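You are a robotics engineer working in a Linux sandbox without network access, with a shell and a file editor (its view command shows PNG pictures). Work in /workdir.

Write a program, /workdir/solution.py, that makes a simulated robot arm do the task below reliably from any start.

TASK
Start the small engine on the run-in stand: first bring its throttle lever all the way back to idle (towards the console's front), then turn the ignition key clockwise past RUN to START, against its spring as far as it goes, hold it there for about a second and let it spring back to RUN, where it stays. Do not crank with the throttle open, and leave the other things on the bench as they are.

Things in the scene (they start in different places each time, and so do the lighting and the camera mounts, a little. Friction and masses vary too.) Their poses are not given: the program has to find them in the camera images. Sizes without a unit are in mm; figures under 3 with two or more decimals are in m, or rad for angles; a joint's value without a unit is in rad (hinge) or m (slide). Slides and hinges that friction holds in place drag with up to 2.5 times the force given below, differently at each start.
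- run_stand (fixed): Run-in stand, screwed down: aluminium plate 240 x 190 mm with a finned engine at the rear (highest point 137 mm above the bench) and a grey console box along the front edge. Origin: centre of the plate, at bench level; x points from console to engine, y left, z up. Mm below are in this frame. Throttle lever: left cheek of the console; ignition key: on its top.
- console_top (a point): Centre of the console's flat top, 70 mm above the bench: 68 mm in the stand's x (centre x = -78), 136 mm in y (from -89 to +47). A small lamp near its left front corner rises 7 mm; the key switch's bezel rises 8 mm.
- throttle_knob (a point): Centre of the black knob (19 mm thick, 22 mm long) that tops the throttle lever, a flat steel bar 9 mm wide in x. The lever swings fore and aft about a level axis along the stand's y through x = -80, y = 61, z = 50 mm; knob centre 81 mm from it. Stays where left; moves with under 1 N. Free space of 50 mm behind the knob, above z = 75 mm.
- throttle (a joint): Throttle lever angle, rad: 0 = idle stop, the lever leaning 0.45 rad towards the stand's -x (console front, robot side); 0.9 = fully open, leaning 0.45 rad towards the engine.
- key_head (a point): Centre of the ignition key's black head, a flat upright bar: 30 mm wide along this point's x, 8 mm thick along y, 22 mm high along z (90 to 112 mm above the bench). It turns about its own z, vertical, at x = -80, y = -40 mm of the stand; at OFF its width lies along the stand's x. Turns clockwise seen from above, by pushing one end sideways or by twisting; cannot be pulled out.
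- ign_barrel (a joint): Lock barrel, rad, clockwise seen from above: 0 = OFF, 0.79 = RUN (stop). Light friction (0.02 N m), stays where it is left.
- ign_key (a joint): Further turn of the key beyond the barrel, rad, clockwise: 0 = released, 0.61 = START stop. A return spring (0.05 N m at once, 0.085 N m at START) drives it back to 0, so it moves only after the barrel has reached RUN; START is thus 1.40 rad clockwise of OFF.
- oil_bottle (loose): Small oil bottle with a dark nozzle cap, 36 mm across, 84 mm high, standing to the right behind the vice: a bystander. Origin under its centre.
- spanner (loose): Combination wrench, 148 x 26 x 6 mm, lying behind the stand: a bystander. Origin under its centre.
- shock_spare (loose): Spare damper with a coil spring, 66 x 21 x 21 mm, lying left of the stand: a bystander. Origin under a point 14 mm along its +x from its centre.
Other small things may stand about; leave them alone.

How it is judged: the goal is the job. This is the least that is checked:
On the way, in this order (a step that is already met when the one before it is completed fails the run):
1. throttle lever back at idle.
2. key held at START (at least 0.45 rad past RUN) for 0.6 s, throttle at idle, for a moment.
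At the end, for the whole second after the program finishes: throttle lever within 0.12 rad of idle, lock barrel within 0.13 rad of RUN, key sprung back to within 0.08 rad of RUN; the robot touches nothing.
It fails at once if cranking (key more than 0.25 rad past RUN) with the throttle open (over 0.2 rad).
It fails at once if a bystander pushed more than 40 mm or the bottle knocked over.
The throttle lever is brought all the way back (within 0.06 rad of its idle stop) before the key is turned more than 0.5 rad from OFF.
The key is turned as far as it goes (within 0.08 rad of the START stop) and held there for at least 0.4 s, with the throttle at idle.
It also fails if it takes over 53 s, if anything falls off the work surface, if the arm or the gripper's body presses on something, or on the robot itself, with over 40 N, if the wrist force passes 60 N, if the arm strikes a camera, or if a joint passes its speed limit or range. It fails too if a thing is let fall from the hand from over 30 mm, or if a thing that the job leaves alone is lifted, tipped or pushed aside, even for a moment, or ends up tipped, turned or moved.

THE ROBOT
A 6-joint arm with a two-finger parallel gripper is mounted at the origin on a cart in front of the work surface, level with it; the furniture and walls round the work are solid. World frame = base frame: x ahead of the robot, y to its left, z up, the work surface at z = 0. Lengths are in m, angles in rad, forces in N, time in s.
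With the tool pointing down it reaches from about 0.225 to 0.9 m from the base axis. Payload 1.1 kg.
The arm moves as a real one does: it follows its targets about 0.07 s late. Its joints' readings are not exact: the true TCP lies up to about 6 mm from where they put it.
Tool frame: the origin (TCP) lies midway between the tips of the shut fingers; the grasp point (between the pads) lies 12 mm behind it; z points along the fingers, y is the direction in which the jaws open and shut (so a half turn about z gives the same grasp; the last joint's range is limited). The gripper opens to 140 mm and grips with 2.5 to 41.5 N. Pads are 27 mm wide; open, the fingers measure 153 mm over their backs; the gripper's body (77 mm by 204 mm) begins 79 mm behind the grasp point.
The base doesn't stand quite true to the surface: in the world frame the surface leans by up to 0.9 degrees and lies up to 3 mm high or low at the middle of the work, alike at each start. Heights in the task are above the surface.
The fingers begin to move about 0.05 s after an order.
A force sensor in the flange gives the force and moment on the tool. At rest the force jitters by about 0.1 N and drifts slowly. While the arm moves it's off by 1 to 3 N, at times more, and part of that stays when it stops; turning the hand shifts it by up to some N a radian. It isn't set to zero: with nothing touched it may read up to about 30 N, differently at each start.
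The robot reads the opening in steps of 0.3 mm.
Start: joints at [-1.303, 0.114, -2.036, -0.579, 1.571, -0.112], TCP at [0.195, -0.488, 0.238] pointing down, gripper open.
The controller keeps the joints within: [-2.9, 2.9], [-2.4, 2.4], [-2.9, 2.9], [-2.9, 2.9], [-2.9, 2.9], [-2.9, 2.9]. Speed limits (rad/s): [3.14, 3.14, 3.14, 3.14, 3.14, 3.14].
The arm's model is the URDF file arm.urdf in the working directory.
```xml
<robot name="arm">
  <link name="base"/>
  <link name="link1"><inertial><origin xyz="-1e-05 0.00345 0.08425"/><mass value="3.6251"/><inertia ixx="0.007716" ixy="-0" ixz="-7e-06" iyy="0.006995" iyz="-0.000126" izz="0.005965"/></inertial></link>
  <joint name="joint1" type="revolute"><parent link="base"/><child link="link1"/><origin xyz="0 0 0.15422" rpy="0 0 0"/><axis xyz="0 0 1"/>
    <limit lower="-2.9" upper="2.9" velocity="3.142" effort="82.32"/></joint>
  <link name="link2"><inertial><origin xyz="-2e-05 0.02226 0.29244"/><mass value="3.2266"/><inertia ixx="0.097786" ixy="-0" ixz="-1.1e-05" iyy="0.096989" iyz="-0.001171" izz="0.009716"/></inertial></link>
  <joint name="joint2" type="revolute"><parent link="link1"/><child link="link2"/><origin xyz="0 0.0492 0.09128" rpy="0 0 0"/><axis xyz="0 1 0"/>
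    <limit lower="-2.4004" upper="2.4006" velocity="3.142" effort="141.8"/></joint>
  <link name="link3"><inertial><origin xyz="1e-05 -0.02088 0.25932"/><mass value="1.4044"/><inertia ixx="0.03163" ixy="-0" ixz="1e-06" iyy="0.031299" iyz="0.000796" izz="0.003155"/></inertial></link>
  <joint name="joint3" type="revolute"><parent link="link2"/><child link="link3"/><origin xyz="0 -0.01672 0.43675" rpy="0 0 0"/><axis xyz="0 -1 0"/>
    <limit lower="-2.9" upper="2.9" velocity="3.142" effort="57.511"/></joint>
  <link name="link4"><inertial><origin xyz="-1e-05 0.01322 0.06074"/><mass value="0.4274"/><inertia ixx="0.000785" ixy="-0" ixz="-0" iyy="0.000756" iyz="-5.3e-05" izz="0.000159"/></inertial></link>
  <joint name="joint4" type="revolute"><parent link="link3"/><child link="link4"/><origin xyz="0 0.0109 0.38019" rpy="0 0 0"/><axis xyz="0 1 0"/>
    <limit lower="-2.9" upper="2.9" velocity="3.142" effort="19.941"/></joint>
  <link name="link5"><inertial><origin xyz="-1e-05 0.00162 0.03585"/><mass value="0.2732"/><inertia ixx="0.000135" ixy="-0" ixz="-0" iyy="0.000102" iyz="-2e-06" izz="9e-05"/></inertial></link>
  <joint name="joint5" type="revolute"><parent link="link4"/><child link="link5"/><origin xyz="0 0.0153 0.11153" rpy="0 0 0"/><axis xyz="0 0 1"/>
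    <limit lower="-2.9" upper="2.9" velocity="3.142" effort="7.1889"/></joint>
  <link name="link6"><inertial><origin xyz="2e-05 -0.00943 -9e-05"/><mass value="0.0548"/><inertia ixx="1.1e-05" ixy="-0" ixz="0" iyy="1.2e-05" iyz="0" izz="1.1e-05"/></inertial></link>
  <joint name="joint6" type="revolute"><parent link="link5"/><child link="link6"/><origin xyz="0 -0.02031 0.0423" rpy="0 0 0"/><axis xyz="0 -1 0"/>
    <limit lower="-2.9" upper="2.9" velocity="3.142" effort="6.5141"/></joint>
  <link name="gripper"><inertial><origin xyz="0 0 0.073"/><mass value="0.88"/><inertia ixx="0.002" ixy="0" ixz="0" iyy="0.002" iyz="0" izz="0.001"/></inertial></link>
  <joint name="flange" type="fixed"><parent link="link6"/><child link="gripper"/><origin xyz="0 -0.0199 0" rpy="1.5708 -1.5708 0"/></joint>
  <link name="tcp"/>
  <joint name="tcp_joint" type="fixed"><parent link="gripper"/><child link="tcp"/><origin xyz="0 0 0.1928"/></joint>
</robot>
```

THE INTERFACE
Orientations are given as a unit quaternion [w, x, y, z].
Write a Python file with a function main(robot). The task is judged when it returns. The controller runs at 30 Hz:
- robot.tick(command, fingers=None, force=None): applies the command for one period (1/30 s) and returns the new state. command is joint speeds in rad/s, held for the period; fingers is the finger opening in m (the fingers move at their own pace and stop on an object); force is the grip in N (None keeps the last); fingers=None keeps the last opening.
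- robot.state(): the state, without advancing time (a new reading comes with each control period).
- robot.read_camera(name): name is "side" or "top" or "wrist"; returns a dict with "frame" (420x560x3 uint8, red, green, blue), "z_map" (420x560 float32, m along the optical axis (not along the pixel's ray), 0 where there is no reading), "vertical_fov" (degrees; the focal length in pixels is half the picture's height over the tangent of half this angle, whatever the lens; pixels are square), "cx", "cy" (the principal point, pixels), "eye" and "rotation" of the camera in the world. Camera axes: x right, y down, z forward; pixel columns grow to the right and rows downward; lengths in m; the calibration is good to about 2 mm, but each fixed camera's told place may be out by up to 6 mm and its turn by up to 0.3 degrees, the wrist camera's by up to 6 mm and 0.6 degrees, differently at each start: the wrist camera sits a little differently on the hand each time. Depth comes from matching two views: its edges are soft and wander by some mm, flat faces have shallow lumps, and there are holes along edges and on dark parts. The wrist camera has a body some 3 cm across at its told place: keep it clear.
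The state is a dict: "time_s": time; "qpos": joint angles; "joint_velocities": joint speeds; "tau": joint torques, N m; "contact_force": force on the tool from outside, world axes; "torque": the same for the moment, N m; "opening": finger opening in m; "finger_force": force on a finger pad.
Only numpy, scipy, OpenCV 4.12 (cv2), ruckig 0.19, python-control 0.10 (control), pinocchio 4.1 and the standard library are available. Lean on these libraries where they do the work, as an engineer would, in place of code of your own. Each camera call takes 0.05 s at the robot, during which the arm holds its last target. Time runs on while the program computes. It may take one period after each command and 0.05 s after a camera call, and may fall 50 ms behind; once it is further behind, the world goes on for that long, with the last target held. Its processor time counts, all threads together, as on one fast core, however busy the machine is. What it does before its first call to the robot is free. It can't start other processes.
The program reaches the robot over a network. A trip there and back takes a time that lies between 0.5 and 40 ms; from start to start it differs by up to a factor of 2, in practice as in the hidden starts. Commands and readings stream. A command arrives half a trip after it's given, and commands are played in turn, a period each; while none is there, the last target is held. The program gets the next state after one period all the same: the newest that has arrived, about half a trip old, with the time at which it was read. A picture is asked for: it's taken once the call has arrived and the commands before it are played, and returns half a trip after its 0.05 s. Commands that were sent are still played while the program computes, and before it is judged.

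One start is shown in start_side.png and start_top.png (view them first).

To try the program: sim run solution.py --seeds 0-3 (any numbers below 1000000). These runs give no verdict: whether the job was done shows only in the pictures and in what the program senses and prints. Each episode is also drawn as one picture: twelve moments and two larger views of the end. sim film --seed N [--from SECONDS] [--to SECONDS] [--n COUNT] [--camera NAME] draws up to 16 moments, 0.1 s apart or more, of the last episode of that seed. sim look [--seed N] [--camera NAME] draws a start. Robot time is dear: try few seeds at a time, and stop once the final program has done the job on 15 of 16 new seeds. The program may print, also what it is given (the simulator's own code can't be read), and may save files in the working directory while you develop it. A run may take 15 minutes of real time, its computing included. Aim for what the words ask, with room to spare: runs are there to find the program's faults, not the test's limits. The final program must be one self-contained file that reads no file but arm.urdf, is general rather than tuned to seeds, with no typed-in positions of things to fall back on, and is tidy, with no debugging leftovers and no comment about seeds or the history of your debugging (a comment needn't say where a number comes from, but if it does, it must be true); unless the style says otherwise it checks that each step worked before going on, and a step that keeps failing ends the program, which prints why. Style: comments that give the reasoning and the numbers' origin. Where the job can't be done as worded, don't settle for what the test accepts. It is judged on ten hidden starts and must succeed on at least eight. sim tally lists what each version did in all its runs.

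View /workdir/start_side.png

View /workdir/start_top.png

```bash
cd /workdir; ls -la; sim --help; sim run --help; sim look --help; sim film --help; nproc; python3 -c "import matplotlib; print(matplotlib.__version__)"
```

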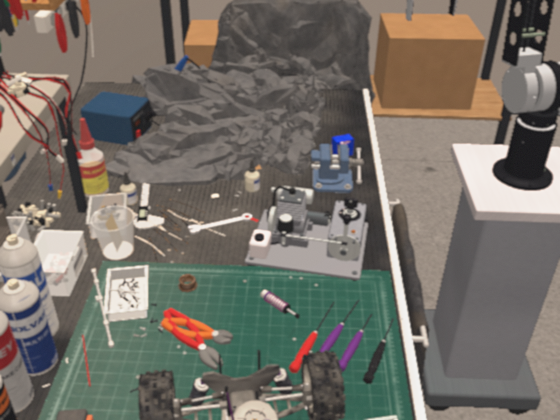

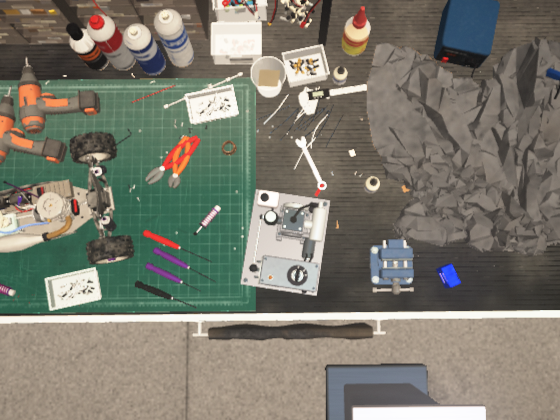

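```text
total 676
drwxr-xr-x  3 agent agent   4096 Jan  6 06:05 .
drwxr-xr-x 23 root  root    4096 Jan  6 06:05 ..
-rw-r--r--  1 agent agent   3032 Jan  1  1970 arm.urdf
drwxr-xr-x  2 agent agent   4096 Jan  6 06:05 pics
-rw-r--r--  1 agent agent 327426 Jan  1  1970 start_side.png
-rw-r--r--  1 agent agent 346106 Jan  1  1970 start_top.png
usage: sim [-h] {run,look,film,tally} ...

positional arguments:
  {run,look,film,tally}

options:
  -h, --help            show this help message and exit
usage: sim run [-h] [--seeds SEEDS] [--film] program

positional arguments:
  program

options:
  -h, --help     show this help message and exit
  --seeds SEEDS
  --film
usage: sim look [-h] [--seed SEED] [--camera CAMERA]

options:
  -h, --help       show this help message and exit
  --seed SEED
  --camera CAMERA
usage: sim film [-h] [--seed SEED] [--from START] [--to STOP] [--n N]
                [--camera CAMERA]

options:
  -h, --help       show this help message and exit
  --seed SEED
  --from START
  --to STOP
  --n N
  --camera CAMERA
4
3.11.2
```

```bash
cd /workdir; ls pics; for s in 1 2 3; do sim look --seed $s; done; sim look --seed 1 --camera wrist; ls -la pics; sim tally
```

```text
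picture: /workdir/pics/look_1.png
picture: /workdir/pics/look_2.png
picture: /workdir/pics/look_3.png
picture: /workdir/pics/look_4.png
total 1300
drwxr-xr-x 2 agent agent   4096 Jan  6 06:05 .
drwxr-xr-x 4 agent agent   4096 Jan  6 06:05 ..
-rw-r--r-- 1 agent agent 327017 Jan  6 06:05 look_1.png
-rw-r--r-- 1 agent agent 334271 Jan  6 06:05 look_2.png
-rw-r--r-- 1 agent agent 324874 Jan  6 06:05 look_3.png
-rw-r--r-- 1 agent agent 329131 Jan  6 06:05 look_4.png
no runs yet
```

```bash
cd /workdir; python3 -c "
import cv2,numpy as np
im=[cv2.imread(f'pics/look_{i}.png') for i in (1,2,3,4)]
print([i.shape for i in im])
cv2.imwrite('m.png',np.vstack([np.hstack(im[:2]),np.hstack(im[2:])]))"
```

View /workdir/m.png

```text
[(420, 560, 3), (420, 560, 3), (420, 560, 3), (420, 560, 3)]
```

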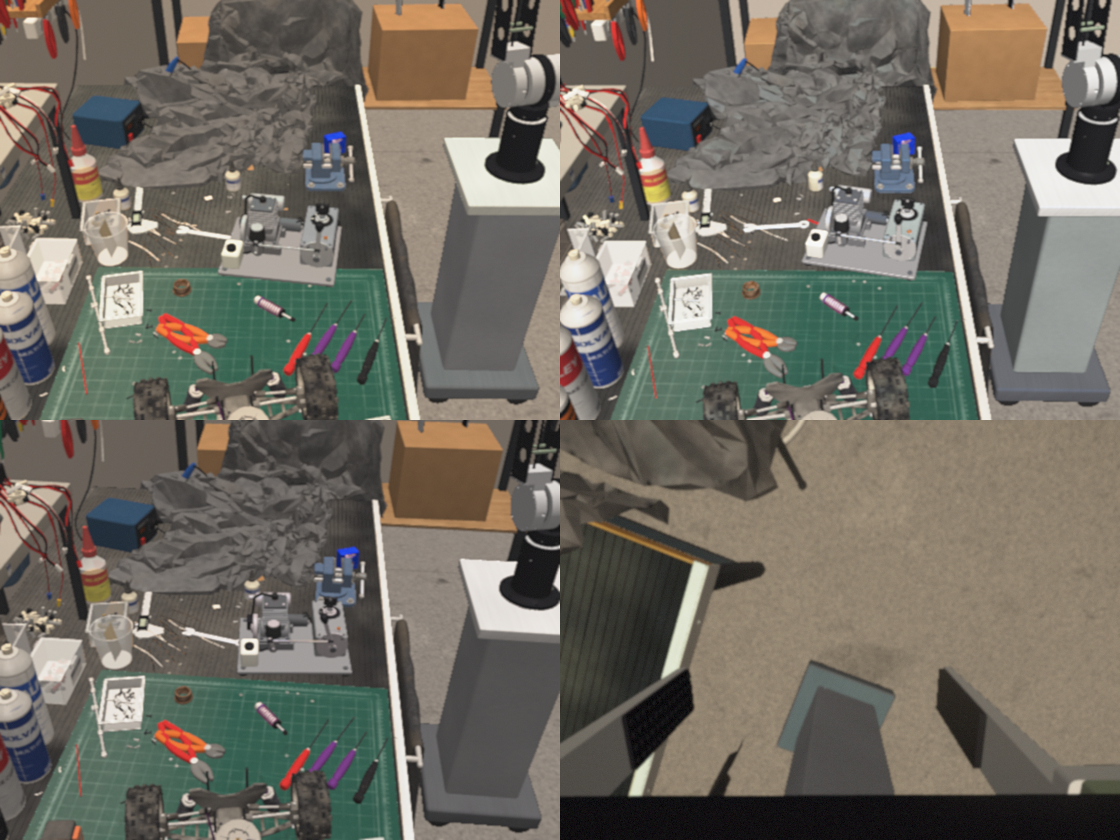

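```bash
cd /workdir; mkdir -p dev data; cat > dev/grab.py <<'E'
import numpy as np, pickle, time
def main(robot):
    d={'state':robot.state()}
    for n in ('top','side','wrist'):
        d[n]=robot.read_camera(n)
        print(n,{k:v for k,v in d[n].items() if k not in('frame','z_map')})
    print(d['state'])
    pickle.dump(d,open('data/g_%d.pkl'%(time.time()*1000),'wb'))
E
sim run dev/grab.py --seeds 0-3; ls data
```

```text
seed 0: ran (1.46 s)
  peaks (forces smoothed over 0.04 s; joint_speed as a share of its limit): {'wrist_N': 0.02, 'joint_speed': 0.0}
  printed:
    top {'vertical_fov': 40.32104278768224, 'cx': 287.2508103864057, 'cy': 208.9033687760221, 'eye': array([0.4176292 , 0.31813804, 1.39673072]), 'rotation': array([-0.05009902,  0.70625032, -0.70398436,  0.05573683])}
    side {'vertical_fov': 37.08628750046197, 'cx': 281.145923406618, 'cy': 202.51007981131315, 'eye': array([0.54182359, 1.36581639, 0.8608694 ]), 'rotation': array([ 0.01586319, -0.01226492,  0.88727782, -0.4607993 ])}
    wrist {'vertical_fov': 66.32001112767553, 'cx': 281.01756822637896, 'cy': 216.064951176297, 'eye': array([ 0.21119399, -0.55911764,  0.41067037]), 'rotation': array([-0.02403218, -0.18707085,  0.97428098,  0.12330259])}
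    {'time_s': 0.0, 'qpos': array([-1.30300601,  0.11381252, -2.03696806, -0.57775574,  1.5708065 ,
           -0.11202061]), 'joint_velocities': array([ 0.00056976, -0.00035859, -0.00132269,  0.00032757, -0.00093337,
            0.00041237]), 'tau': array([-1.43264046e-02, -1.47352350e+01,  1.02431797e+01, -2.16834433e+00,
           -1.26864865e-02,  9.16371651e-03]), 'contact_force': array([  8.35906182,  15.65181446, -26.19035969]), 'torque': array([ 0.51298861, -0.03511532,  0.14345204]), 'finger_force': 0.0, 'opening': 0.13949599999999998}
seed 1: ran (1.46 s)
  peaks (forces smoothed over 0.04 s; joint_speed as a share of its limit): {'wrist_N': 0.02, 'joint_speed': 0.0}
  printed:
    top {'vertical_fov': 40.32104278768224, 'cx': 287.2508103864057, 'cy': 208.9033687760221, 'eye': array([0.41743395, 0.30742024, 1.39231104]), 'rotation': array([ 0.04021041, -0.69911792,  0.71223493, -0.04835958])}
    side {'vertical_fov': 37.08628750046197, 'cx': 281.145923406618, 'cy': 202.51007981131315, 'eye': array([0.55925701, 1.37095004, 0.88415317]), 'rotation': array([ 0.01024068, -0.00601041,  0.89078788, -0.4542642 ])}
    wrist {'vertical_fov': 66.32001112767553, 'cx': 281.01756822637896, 'cy': 216.064951176297, 'eye': array([ 0.21119216, -0.55911817,  0.41066942]), 'rotation': array([-0.02403218, -0.18707085,  0.97428098,  0.12330259])}
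    {'time_s': 0.0, 'qpos': array([-1.30299623,  0.11382148, -2.03698169, -0.57776546,  1.57080927,
           -0.11199476]), 'joint_velocities': array([-0.00018263,  0.00017179, -0.00116222,  0.00073511,  0.00116031,
            0.00136172]), 'tau': array([-9.30603968e-03, -1.47655931e+01,  1.02546379e+01, -2.16490624e+00,
            1.28961756e-02,  2.14622374e-02]), 'contact_force': array([  2.21635297, -15.21672338,  -6.7615084 ]), 'torque': array([0.04264295, 0.00372029, 0.01600035]), 'finger_force': 0.0, 'opening': 0.13949599999999998}
seed 2: ran (1.46 s)
  peaks (forces smoothed over 0.04 s; joint_speed as a share of its limit): {'wrist_N': 0.02, 'joint_speed': 0.0}
  printed:
    top {'vertical_fov': 40.32104278768224, 'cx': 287.2508103864057, 'cy': 208.9033687760221, 'eye': array([0.40352109, 0.30007197, 1.42113694]), 'rotation': array([ 0.05114096, -0.69483827,  0.71546217, -0.05194482])}
    side {'vertical_fov': 37.08628750046197, 'cx': 281.145923406618, 'cy': 202.51007981131315, 'eye': array([0.56436735, 1.36586756, 0.87930384]), 'rotation': array([ 0.01920867, -0.00825379,  0.89160959, -0.45232205])}
    wrist {'vertical_fov': 66.32001112767553, 'cx': 281.01756822637896, 'cy': 216.064951176297, 'eye': array([ 0.21119689, -0.55911913,  0.41066535]), 'rotation': array([-0.02403218, -0.18707085,  0.97428098,  0.12330259])}
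    {'time_s': 0.0, 'qpos': array([-1.30298308,  0.11382181, -2.0369754 , -0.57775665,  1.57079863,
           -0.11198692]), 'joint_velocities': array([-0.00031831, -0.00050752,  0.00045878,  0.00117295,  0.00063311,
           -0.00038766]), 'tau': array([-1.42432370e-02, -1.47860002e+01,  1.02422749e+01, -2.16880585e+00,
           -1.05858068e-02, -1.67730819e-02]), 'contact_force': array([ -0.62868946,  -5.55565403, -22.55447052]), 'torque': array([ 0.1407528 , -0.33572114,  0.07974429]), 'finger_force': 0.0, 'opening': 0.13949599999999998}
seed 3: ran (1.46 s)
  peaks (forces smoothed over 0.04 s; joint_speed as a share of its limit): {'wrist_N': 0.02, 'joint_speed': 0.0}
  printed:
    top {'vertical_fov': 40.32104278768224, 'cx': 287.2508103864057, 'cy': 208.9033687760221, 'eye': array([0.41880364, 0.29961509, 1.41615433]), 'rotation': array([ 0.04594142, -0.70120076,  0.70987605, -0.04777944])}
    side {'vertical_fov': 37.08628750046197, 'cx': 281.145923406618, 'cy': 202.51007981131315, 'eye': array([0.54134154, 1.36339023, 0.87586787]), 'rotation': array([ 0.00943383, -0.03588688,  0.89186504, -0.45077699])}
    wrist {'vertical_fov': 66.32001112767553, 'cx': 281.01756822637896, 'cy': 216.064951176297, 'eye': array([ 0.21119508, -0.5591176 ,  0.41067018]), 'rotation': array([-0.02403218, -0.18707085,  0.97428098,  0.12330259])}
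    {'time_s': 0.0, 'qpos': array([-1.30299256,  0.11382005, -2.03698516, -0.57775776,  1.57082242,
           -0.11199991]), 'joint_velocities': array([-0.00049749,  0.00052362, -0.00011404,  0.00138954, -0.00024109,
           -0.00013215]), 'tau': array([-3.36198024e-02, -1.48202861e+01,  1.02370594e+01, -2.14283277e+00,
            3.38873275e-04, -3.41665312e-03]), 'contact_force': array([7.47755112, 0.18000732, 1.10862951]), 'torque': array([-0.01208982, -0.09597315,  0.06566128]), 'finger_force': 0.0, 'opening': 0.13949599999999998}
4 run
g_1799215583888.pkl
g_1799215584390.pkl
g_1799215585362.pkl
g_1799215586322.pkl
```

```bash
cd /workdir; cat > dev/util.py <<'E'
import numpy as np, pickle, glob, cv2
from scipy.spatial.transform import Rotation as Rot
def Rq(q): return Rot.from_quat([q[1],q[2],q[3],q[0]]).as_matrix()
def cloud(c):
    z=c['z_map'];f=210/np.tan(np.radians(c['vertical_fov'])/2)
    v,u=np.mgrid[:420,:560]
    P=np.dstack([(u-c['cx'])/f*z,(v-c['cy'])/f*z,z])
    return P@Rq(c['rotation']).T+c['eye'], z>0
E
cat > dev/v1.py <<'E'
import sys; sys.path.insert(0,'dev')
from util import *
import matplotlib; matplotlib.use('Agg'); import matplotlib.pyplot as plt
fs=sorted(glob.glob('data/g_*'))
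fig,ax=plt.subplots(3,4,figsize=(20,15))
for i,f in enumerate(fs):
    d=pickle.load(open(f,'rb'))
    for j,n in enumerate(('top','side')):
        P,m=cloud(d[n]); m&=(P[...,0]>.25)&(P[...,0]<.8)&(abs(P[...,1]-.25)<.3)
        p=P[m];o=np.argsort(p[:,2]);p=p[o]
        ax[j,i].scatter(p[:,0],p[:,1],c=p[:,2],s=7,vmin=-.01,vmax=.14,cmap='turbo');ax[j,i].set_aspect(1)
    ax[2,i].imshow(d['top']['frame'][160:320,210:370])
plt.tight_layout();plt.savefig('m.png',dpi=80)
import pinocchio as pin
m=pin.buildModelFromUrdf('arm.urdf');da=m.createData();pin.framesForwardKinematics(m,da,d['state']['qpos']);T=da.oMf[m.getFrameId('tcp')]
print(T); print(T.rotation.T@(d['wrist']['eye']-T.translation)); print(T.rotation.T@Rq(d['wrist']['rotation']))
E
python3 dev/v1.py
```

View /workdir/m.png

```text
  R =
    0.370741    -0.928736  -0.00057644
   -0.928734    -0.370741   0.00215314
 -0.00221341 -0.000262897    -0.999998
  p =   0.19443 -0.486834  0.237724

[ 0.07296455  0.01118353 -0.17311131]
[[-3.20255285e-04 -9.68987309e-01 -2.47110285e-01]
 [ 9.99999490e-01 -5.46990967e-04  8.48901065e-04]
 [-9.57741452e-04 -2.47109887e-01  9.68986990e-01]]
```

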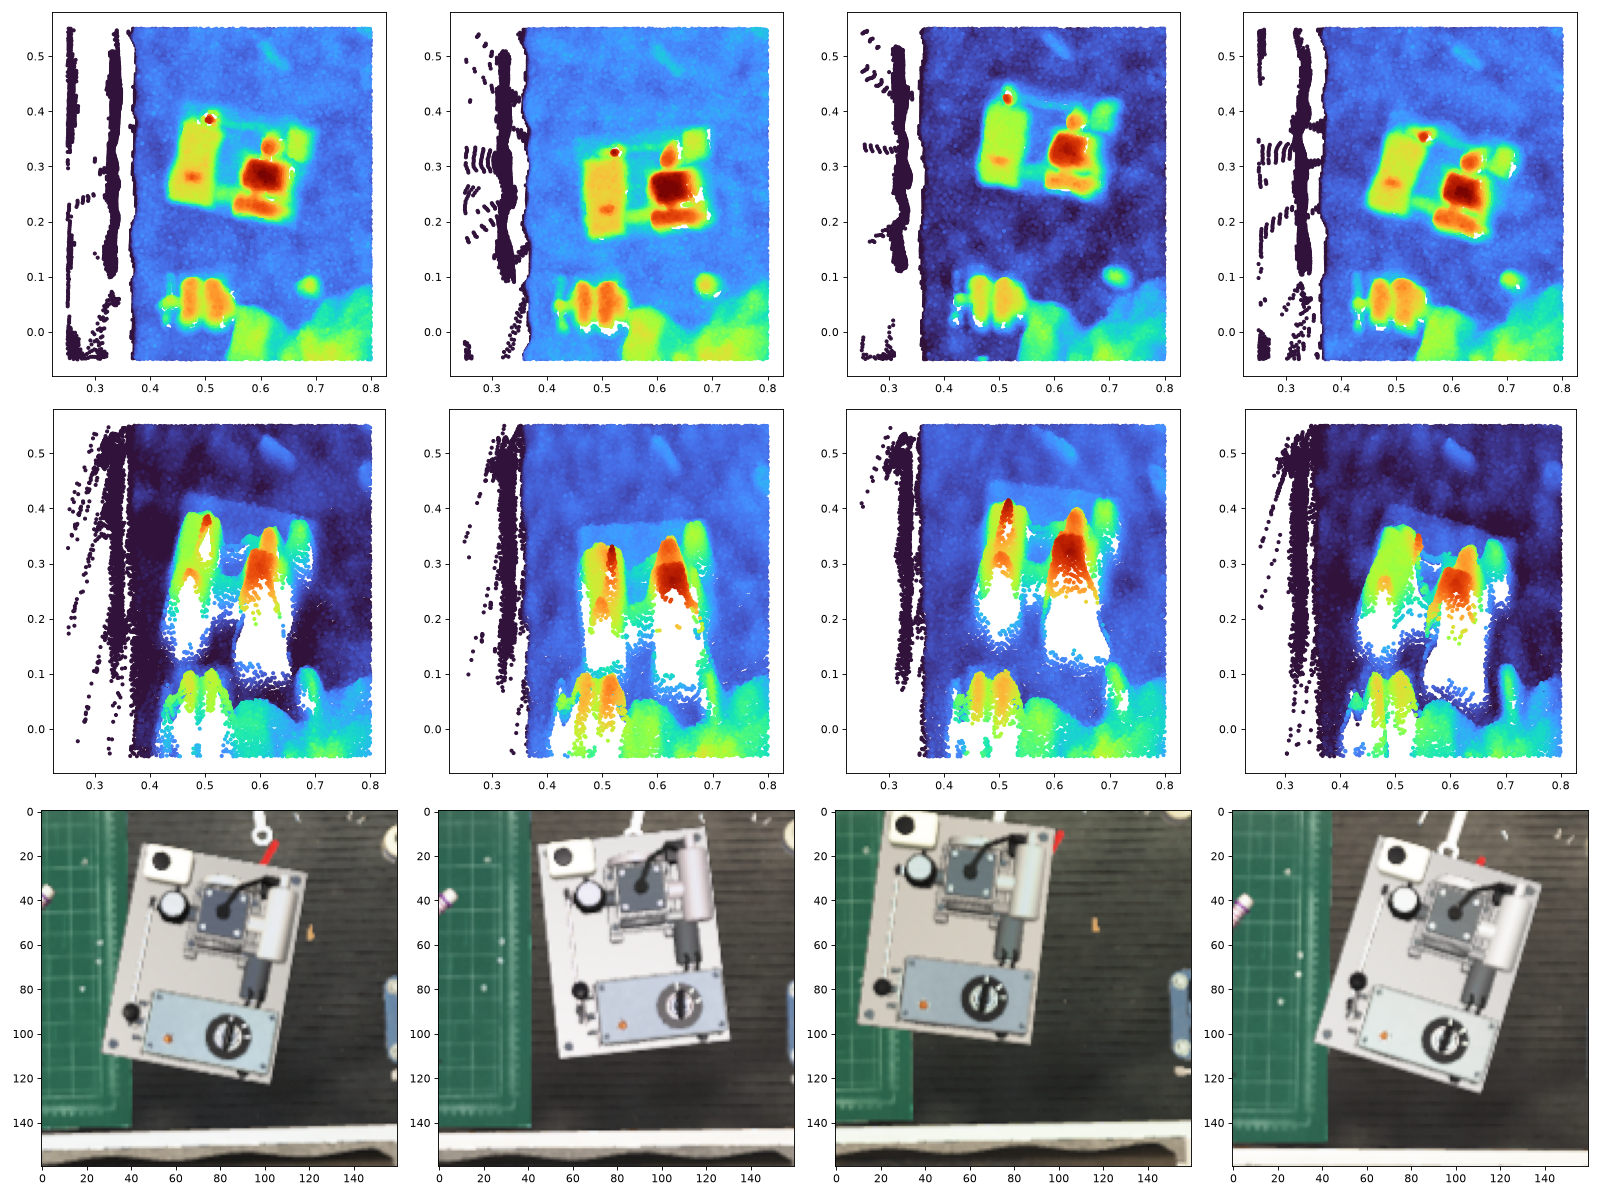

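```bash
cd /workdir; cat > dev/v2.py <<'E'
import sys,time; sys.path.insert(0,'dev')
from util import *
import matplotlib; matplotlib.use('Agg'); import matplotlib.pyplot as plt
CELL=.004
def hmap(c):
    P,m=cloud(c);p=P[m]
    x0,y0,nx,ny=.2,-.7,190,350
    i=((p[:,0]-x0)/CELL).astype(int);j=((p[:,1]-y0)/CELL).astype(int)
    k=(p[:,0]>x0)&(p[:,1]>y0)&(i<nx)&(j<ny)
    H=np.full((nx,ny),-1,np.float32);np.maximum.at(H,(i[k],j[k]),p[k,2])
    H=np.where(H<=-1,cv2.dilate(H,np.ones((3,3))),H)
    return np.clip(H,0,.2),x0,y0
def model(x,y):
    h=np.full(x.shape,.008,np.float32);w=((abs(x)<.135)&(abs(y)<.11))
    h[(abs(x+.078)<.034)&(abs(y+.021)<.068)]=.07
    eng=(x>-.005)
    w&=~eng
    e=(abs(x-.05)<.025)&(abs(y+.005)<.022);h[e]=.125;w|=e
    return h,w.astype(np.float32)
fs=sorted(glob.glob('data/g_*'))
fig,ax=plt.subplots(2,4,figsize=(20,12))
for i,f in enumerate(fs):
    d=pickle.load(open(f,'rb'));t=time.time()
    H,x0,y0=hmap(d['top']);g=(np.arange(-45,46))*CELL;X,Y=np.meshgrid(g,g,indexing='ij');res=[]
    for a in np.radians(np.arange(-180,180,4)):
        h,w=model(np.cos(a)*X+np.sin(a)*Y,-np.sin(a)*X+np.cos(a)*Y)
        r=cv2.matchTemplate(H,h,cv2.TM_SQDIFF,mask=w)/w.sum();k=np.unravel_index(r.argmin(),r.shape)
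        res.append((np.sqrt(r[k]),a,x0+(k[0]+45.5)*CELL,y0+(k[1]+45.5)*CELL))
    res.sort();print(res[0],[r for r in res if abs(r[1]-res[0][1])>.5][0],time.time()-t)
    _,a,x,y=res[0];P,m=cloud(d['top']);p=P[m]-[x,y,0];p=p@Rot.from_euler('z',a).as_matrix();p=p[(abs(p[:,:2])<.15).all(1)]
    ax[0,i].scatter(p[:,0],p[:,1],c=p[:,2],s=20,vmin=-.01,vmax=.14,cmap='turbo');ax[0,i].set_aspect(1);ax[0,i].grid()
    if i<2:
        P,m=cloud(d['top' if i==0 else 'side']);p=P[m];p=p[(abs(p[:,:2])<1.1).all(1)&(p[:,2]>-.05)];p=p[np.argsort(p[:,2])]
        s=ax[1,i].scatter(p[:,0],p[:,1],c=p[:,2],s=2,vmin=0,vmax=.4,cmap='turbo');ax[1,i].set_aspect(1);plt.colorbar(s)
plt.tight_layout();plt.savefig('m.png',dpi=80)
E
python3 dev/v2.py
```

View /workdir/m.png

```text
(np.float32(0.024132444), np.float64(-0.2792526803190927), np.float64(0.562), np.float64(0.30600000000000005)) (np.float32(0.029603187), np.float64(-0.8377580409572782), np.float64(0.5820000000000001), np.float64(0.32600000000000007)) 0.7767574787139893
(np.float32(0.025260033), np.float64(0.06981317007977318), np.float64(0.5820000000000001), np.float64(0.27)) (np.float32(0.027997995), np.float64(0.9075712110370514), np.float64(0.466), np.float64(0.010000000000000009)) 0.7195467948913574
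(np.float32(0.01852923), np.float64(-0.13962634015954636), np.float64(0.5860000000000001), np.float64(0.3460000000000001)) (np.float32(0.029123645), np.float64(-0.6981317007977318), np.float64(0.5900000000000001), np.float64(0.3500000000000001)) 0.7163548469543457
(np.float32(0.021534253), np.float64(-0.3490658503988659), np.float64(0.5820000000000001), np.float64(0.278)) (np.float32(0.02805879), np.float64(-0.9075712110370514), np.float64(0.5900000000000001), np.float64(0.28600000000000003)) 0.6791205406188965
```

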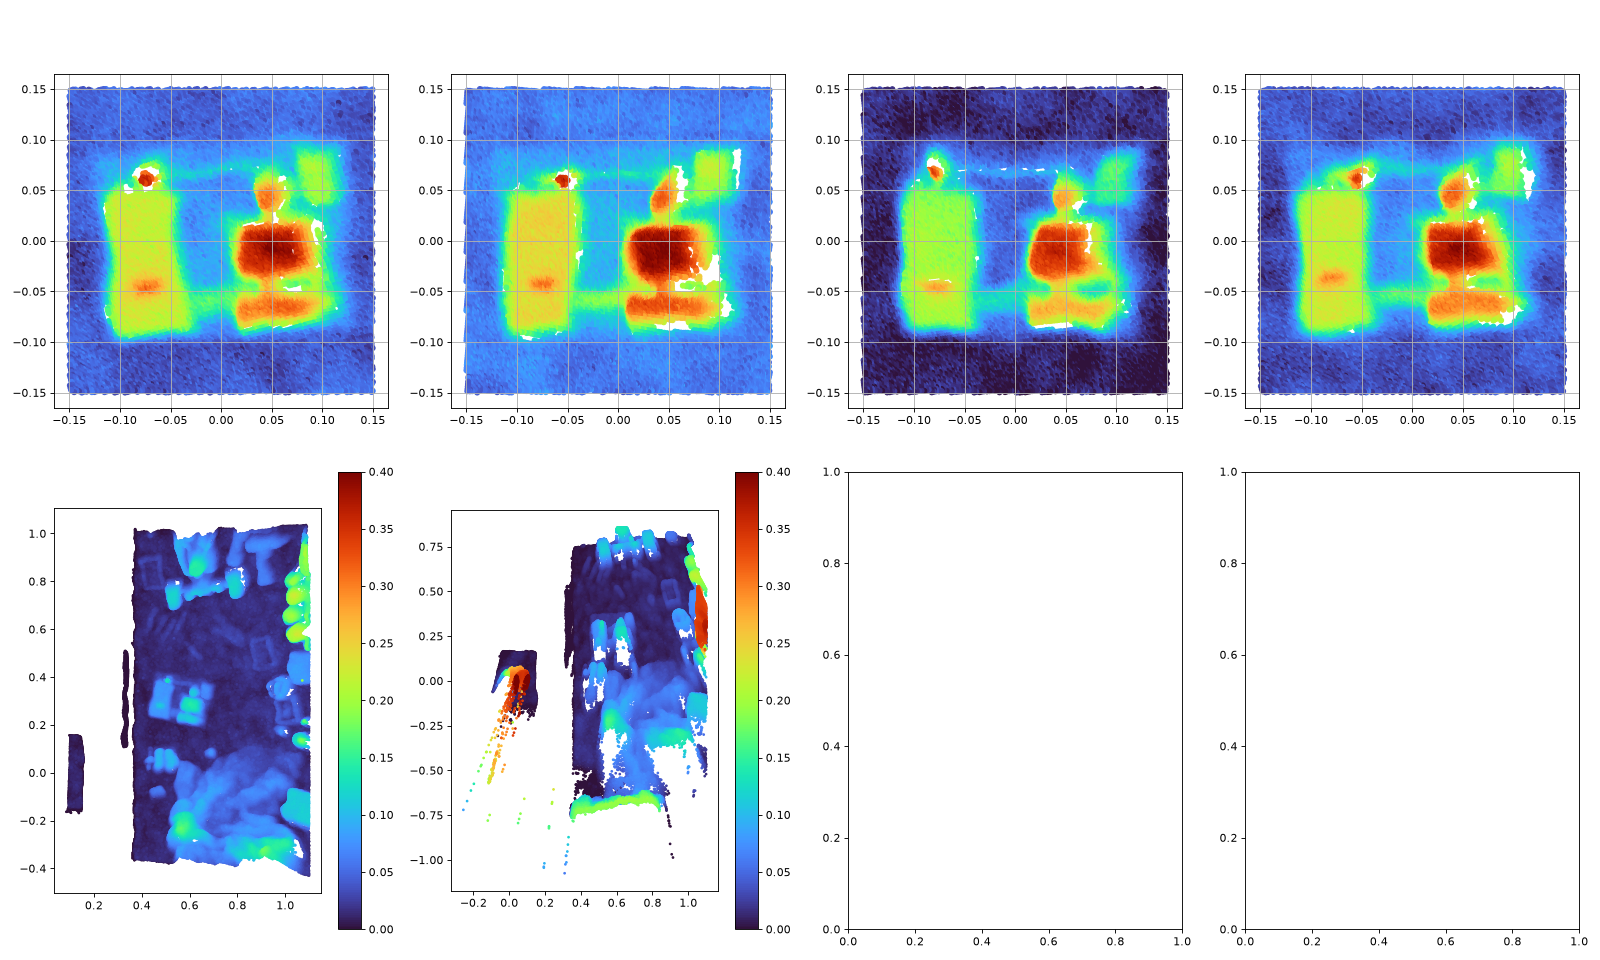

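```bash
cd /workdir; cat > dev/base.py <<'E'
import numpy as np, cv2, pinocchio as pin, pickle, time
from scipy.spatial.transform import Rotation
DT=1/30
def cloud(c):
    z=c['z_map'];f=210/np.tan(np.radians(c['vertical_fov'])/2)
    v,u=np.mgrid[:420,:560]
    P=np.dstack([(u-c['cx'])/f*z,(v-c['cy'])/f*z,z])
    return P@Rotation.from_quat(np.roll(c['rotation'],-1)).as_matrix().T+c['eye'], z>0
BLOCKS=[(-.12,.12,-.095,.095,.008),(-.112,-.044,-.089,.047,.070),(.015,.08,-.035,.018,.130),(.015,.10,-.082,-.05,.10),(.03,.062,.025,.06,.095),(.078,.115,.04,.085,.06)]
def coarse(c):
    CELL=.005
    P,m=cloud(c);p=P[m]
    x0,y0,nx,ny=.2,-.7,160,320
    i=((p[:,0]-x0)/CELL).astype(int);j=((p[:,1]-y0)/CELL).astype(int)
    k=(p[:,0]>x0)&(p[:,1]>y0)&(i<nx)&(j<ny)
    H=np.zeros((nx,ny),np.float32);np.maximum.at(H,(i[k],j[k]),p[k,2]);H=cv2.morphologyEx(H,cv2.MORPH_CLOSE,np.ones((3,3)))
    g=np.arange(-30,31)*CELL;X,Y=np.meshgrid(g,g,indexing='ij');res=[]
    for a in np.radians(np.arange(-90,91,3)):
        x,y=np.cos(a)*X+np.sin(a)*Y,-np.sin(a)*X+np.cos(a)*Y;h=np.zeros_like(x,np.float32)
        for b in BLOCKS: h[(x>b[0])&(x<b[1])&(y>b[2])&(y<b[3])]=b[4]
        r=cv2.matchTemplate(H,cv2.GaussianBlur(h,(0,0),1.2),cv2.TM_CCOEFF_NORMED);k=np.unravel_index(r.argmax(),r.shape)
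        res.append((r[k],a,x0+(k[0]+30.5)*CELL,y0+(k[1]+30.5)*CELL))
    res.sort(reverse=True);print(res[0],[r for r in res if np.hypot(r[2]-res[0][2],r[3]-res[0][3])>.1][:1])
    return res[0][1:]
def Rz(a): return Rotation.from_euler('z',a).as_matrix()
def down(a): return Rz(a)@np.diag([1.,-1,-1])
class Arm:
    def __init__(s,robot):
        s.m=pin.buildModelFromUrdf('arm.urdf');s.d=s.m.createData();s.f=s.m.getFrameId('tcp');s.r=robot;s.s=robot.state();s.q=s.s['qpos'].copy();s.log=[]
    def fk(s,q):
        pin.framesForwardKinematics(s.m,s.d,q);return s.d.oMf[s.f].copy()
    def ik(s,p,a):
        q=s.q.copy();R=down(a)
        for _ in range(100):
            T=s.fk(q);e=np.r_[p-T.translation,pin.log3(R@T.rotation.T)]
            if np.abs(e).max()<1e-6:break
            dq=np.linalg.solve(pin.computeFrameJacobian(s.m,s.d,q,s.f,pin.LOCAL_WORLD_ALIGNED),e);q+=dq*min(1,.2/np.abs(dq).max())
        return q
    def step(s,q,**k):
        s.s=s.r.tick((q-s.q)/DT,**k);s.q=q.copy();s.log.append((q.copy(),s.s))
    def go(s,p,a,T,**k):
        q0=s.q.copy();q1=s.ik(np.array(p),a);n=int(T/DT)
        for i in range(1,n+1):
            t=i/n;s.step(q0+(q1-q0)*t**3*(10-15*t+6*t*t),**k)
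    def wait(s,T,**k):
        for i in range(int(T/DT)):s.step(s.q,**k)
E
cat dev/base.py > dev/look.py; cat >> dev/look.py <<'E'
def main(robot):
    A=Arm(robot);D={'top':robot.read_camera('top')};a,x,y=coarse(D['top']);D['co']=(a,x,y);D['v']=[]
    W=lambda *p:Rz(a)@p+[x,y,0]
    T=A.fk(A.q);A.go(T.translation+[0,0,.08],np.arctan2(T.rotation[1,0],T.rotation[0,0]),.8)
    A.go(W(-.08,-.0,.3),a,2.5);print(A.q)
    def snap():
        A.wait(.4);D['v'].append((A.s,A.q.copy(),robot.read_camera('wrist')))
    A.go(W(-.09,-.0,.21),a,1);snap()
    A.go(W(-.08,-.04,.17),a,1);snap()
    A.go(W(-.08,-.04,.17),a,1.5,fingers=.03);snap()
    A.go(W(-.08,-.04,.13),a,1);snap()
    A.wait(.6,fingers=0.);snap()
    A.go(W(-.08,-.04,.18),a,1,fingers=.04)
    A.go(W(-.08,-.04,.18),a-1.4,1.5);snap();print(A.q)
    A.go(W(-.08,.06,.18),a-np.pi/2,1);snap()
    D['log']=A.log
    pickle.dump(D,open('data/l_%d.pkl'%(time.time()*1000),'wb'))
E
python3 - <<'E'
import sys; sys.path.insert(0,'dev')
from base import *
import glob
for f in sorted(glob.glob('data/g_*')):
    t=time.time();coarse(pickle.load(open(f,'rb'))['top']);print(time.time()-t)
E
sim run dev/look.py --seeds 0-2
```

```text
(np.float32(0.9220866), np.float64(-0.2617993877991494), np.float64(0.5625), np.float64(0.3075000000000001)) [(np.float32(0.5139166), np.float64(-1.5707963267948966), np.float64(0.6174999999999999), np.float64(-0.1974999999999999))]
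0.21044659614562988
(np.float32(0.92605454), np.float64(0.05235987755982989), np.float64(0.5775), np.float64(0.2725000000000001)) [(np.float32(0.5245082), np.float64(-1.5184364492350666), np.float64(0.6125), np.float64(-0.20249999999999996))]
0.1598520278930664
(np.float32(0.92388624), np.float64(-0.20943951023931956), np.float64(0.5875), np.float64(0.34750000000000014)) [(np.float32(0.5157786), np.float64(1.5184364492350666), np.float64(0.5675), np.float64(-0.24749999999999994))]
0.16344165802001953
(np.float32(0.9234521), np.float64(-0.3665191429188092), np.float64(0.5825), np.float64(0.2825000000000001)) [(np.float32(0.53950286), np.float64(-1.5184364492350666), np.float64(0.6125), np.float64(-0.21249999999999997))]
0.17567205429077148
seed 0: ran (16.42 s)
  peaks (forces smoothed over 0.04 s; joint_speed as a share of its limit): {'wrist_N': 0.92, 'joint_speed': 0.55}
  printed:
    (np.float32(0.9234521), np.float64(-0.3665191429188092), np.float64(0.5825), np.float64(0.2825000000000001)) [(np.float32(0.53950286), np.float64(-1.5184364492350666), np.float64(0.6125), np.float64(-0.21249999999999997))]
    [ 0.45106359  0.19742325 -1.75262427 -0.37924851  1.57079381  0.81757906]
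    [ 0.40242476  0.28436531 -2.00996358 -0.72352947  1.57079845  2.16894023]
seed 1: ran (16.42 s)
  peaks (forces smoothed over 0.04 s; joint_speed as a share of its limit): {'wrist_N': 1.03, 'joint_speed': 0.55}
  printed:
    (np.float32(0.92388624), np.float64(-0.20943951023931956), np.float64(0.5875), np.float64(0.34750000000000014)) [(np.float32(0.5157786), np.float64(1.5184364492350666), np.float64(0.5675), np.float64(-0.24749999999999994))]
    [ 0.52687931  0.26342952 -1.66804632 -0.36067705  1.57079361  0.73631515]
    [ 0.47710539  0.34635607 -1.91887664 -0.69443312  1.57079818  2.08654123]
seed 2: ran (16.42 s)
  peaks (forces smoothed over 0.04 s; joint_speed as a share of its limit): {'wrist_N': 0.95, 'joint_speed': 0.55}
  printed:
    (np.float32(0.9220866), np.float64(-0.2617993877991494), np.float64(0.5625), np.float64(0.3075000000000001)) [(np.float32(0.5139166), np.float64(-1.5707963267948966), np.float64(0.6174999999999999), np.float64(-0.1974999999999999))]
    [ 0.49437037  0.1761643  -1.77877018 -0.38413563  1.57079365  0.75616608]
    [ 0.44188101  0.26876496 -2.03211196 -0.73007736  1.57079824  2.10367673]
seed 0 drawn, picture: /workdir/pics/film_7_0.png
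seed 1 drawn, picture: /workdir/pics/film_7_1.png
seed 2 drawn, picture: /workdir/pics/film_7_2.png
3 run
```

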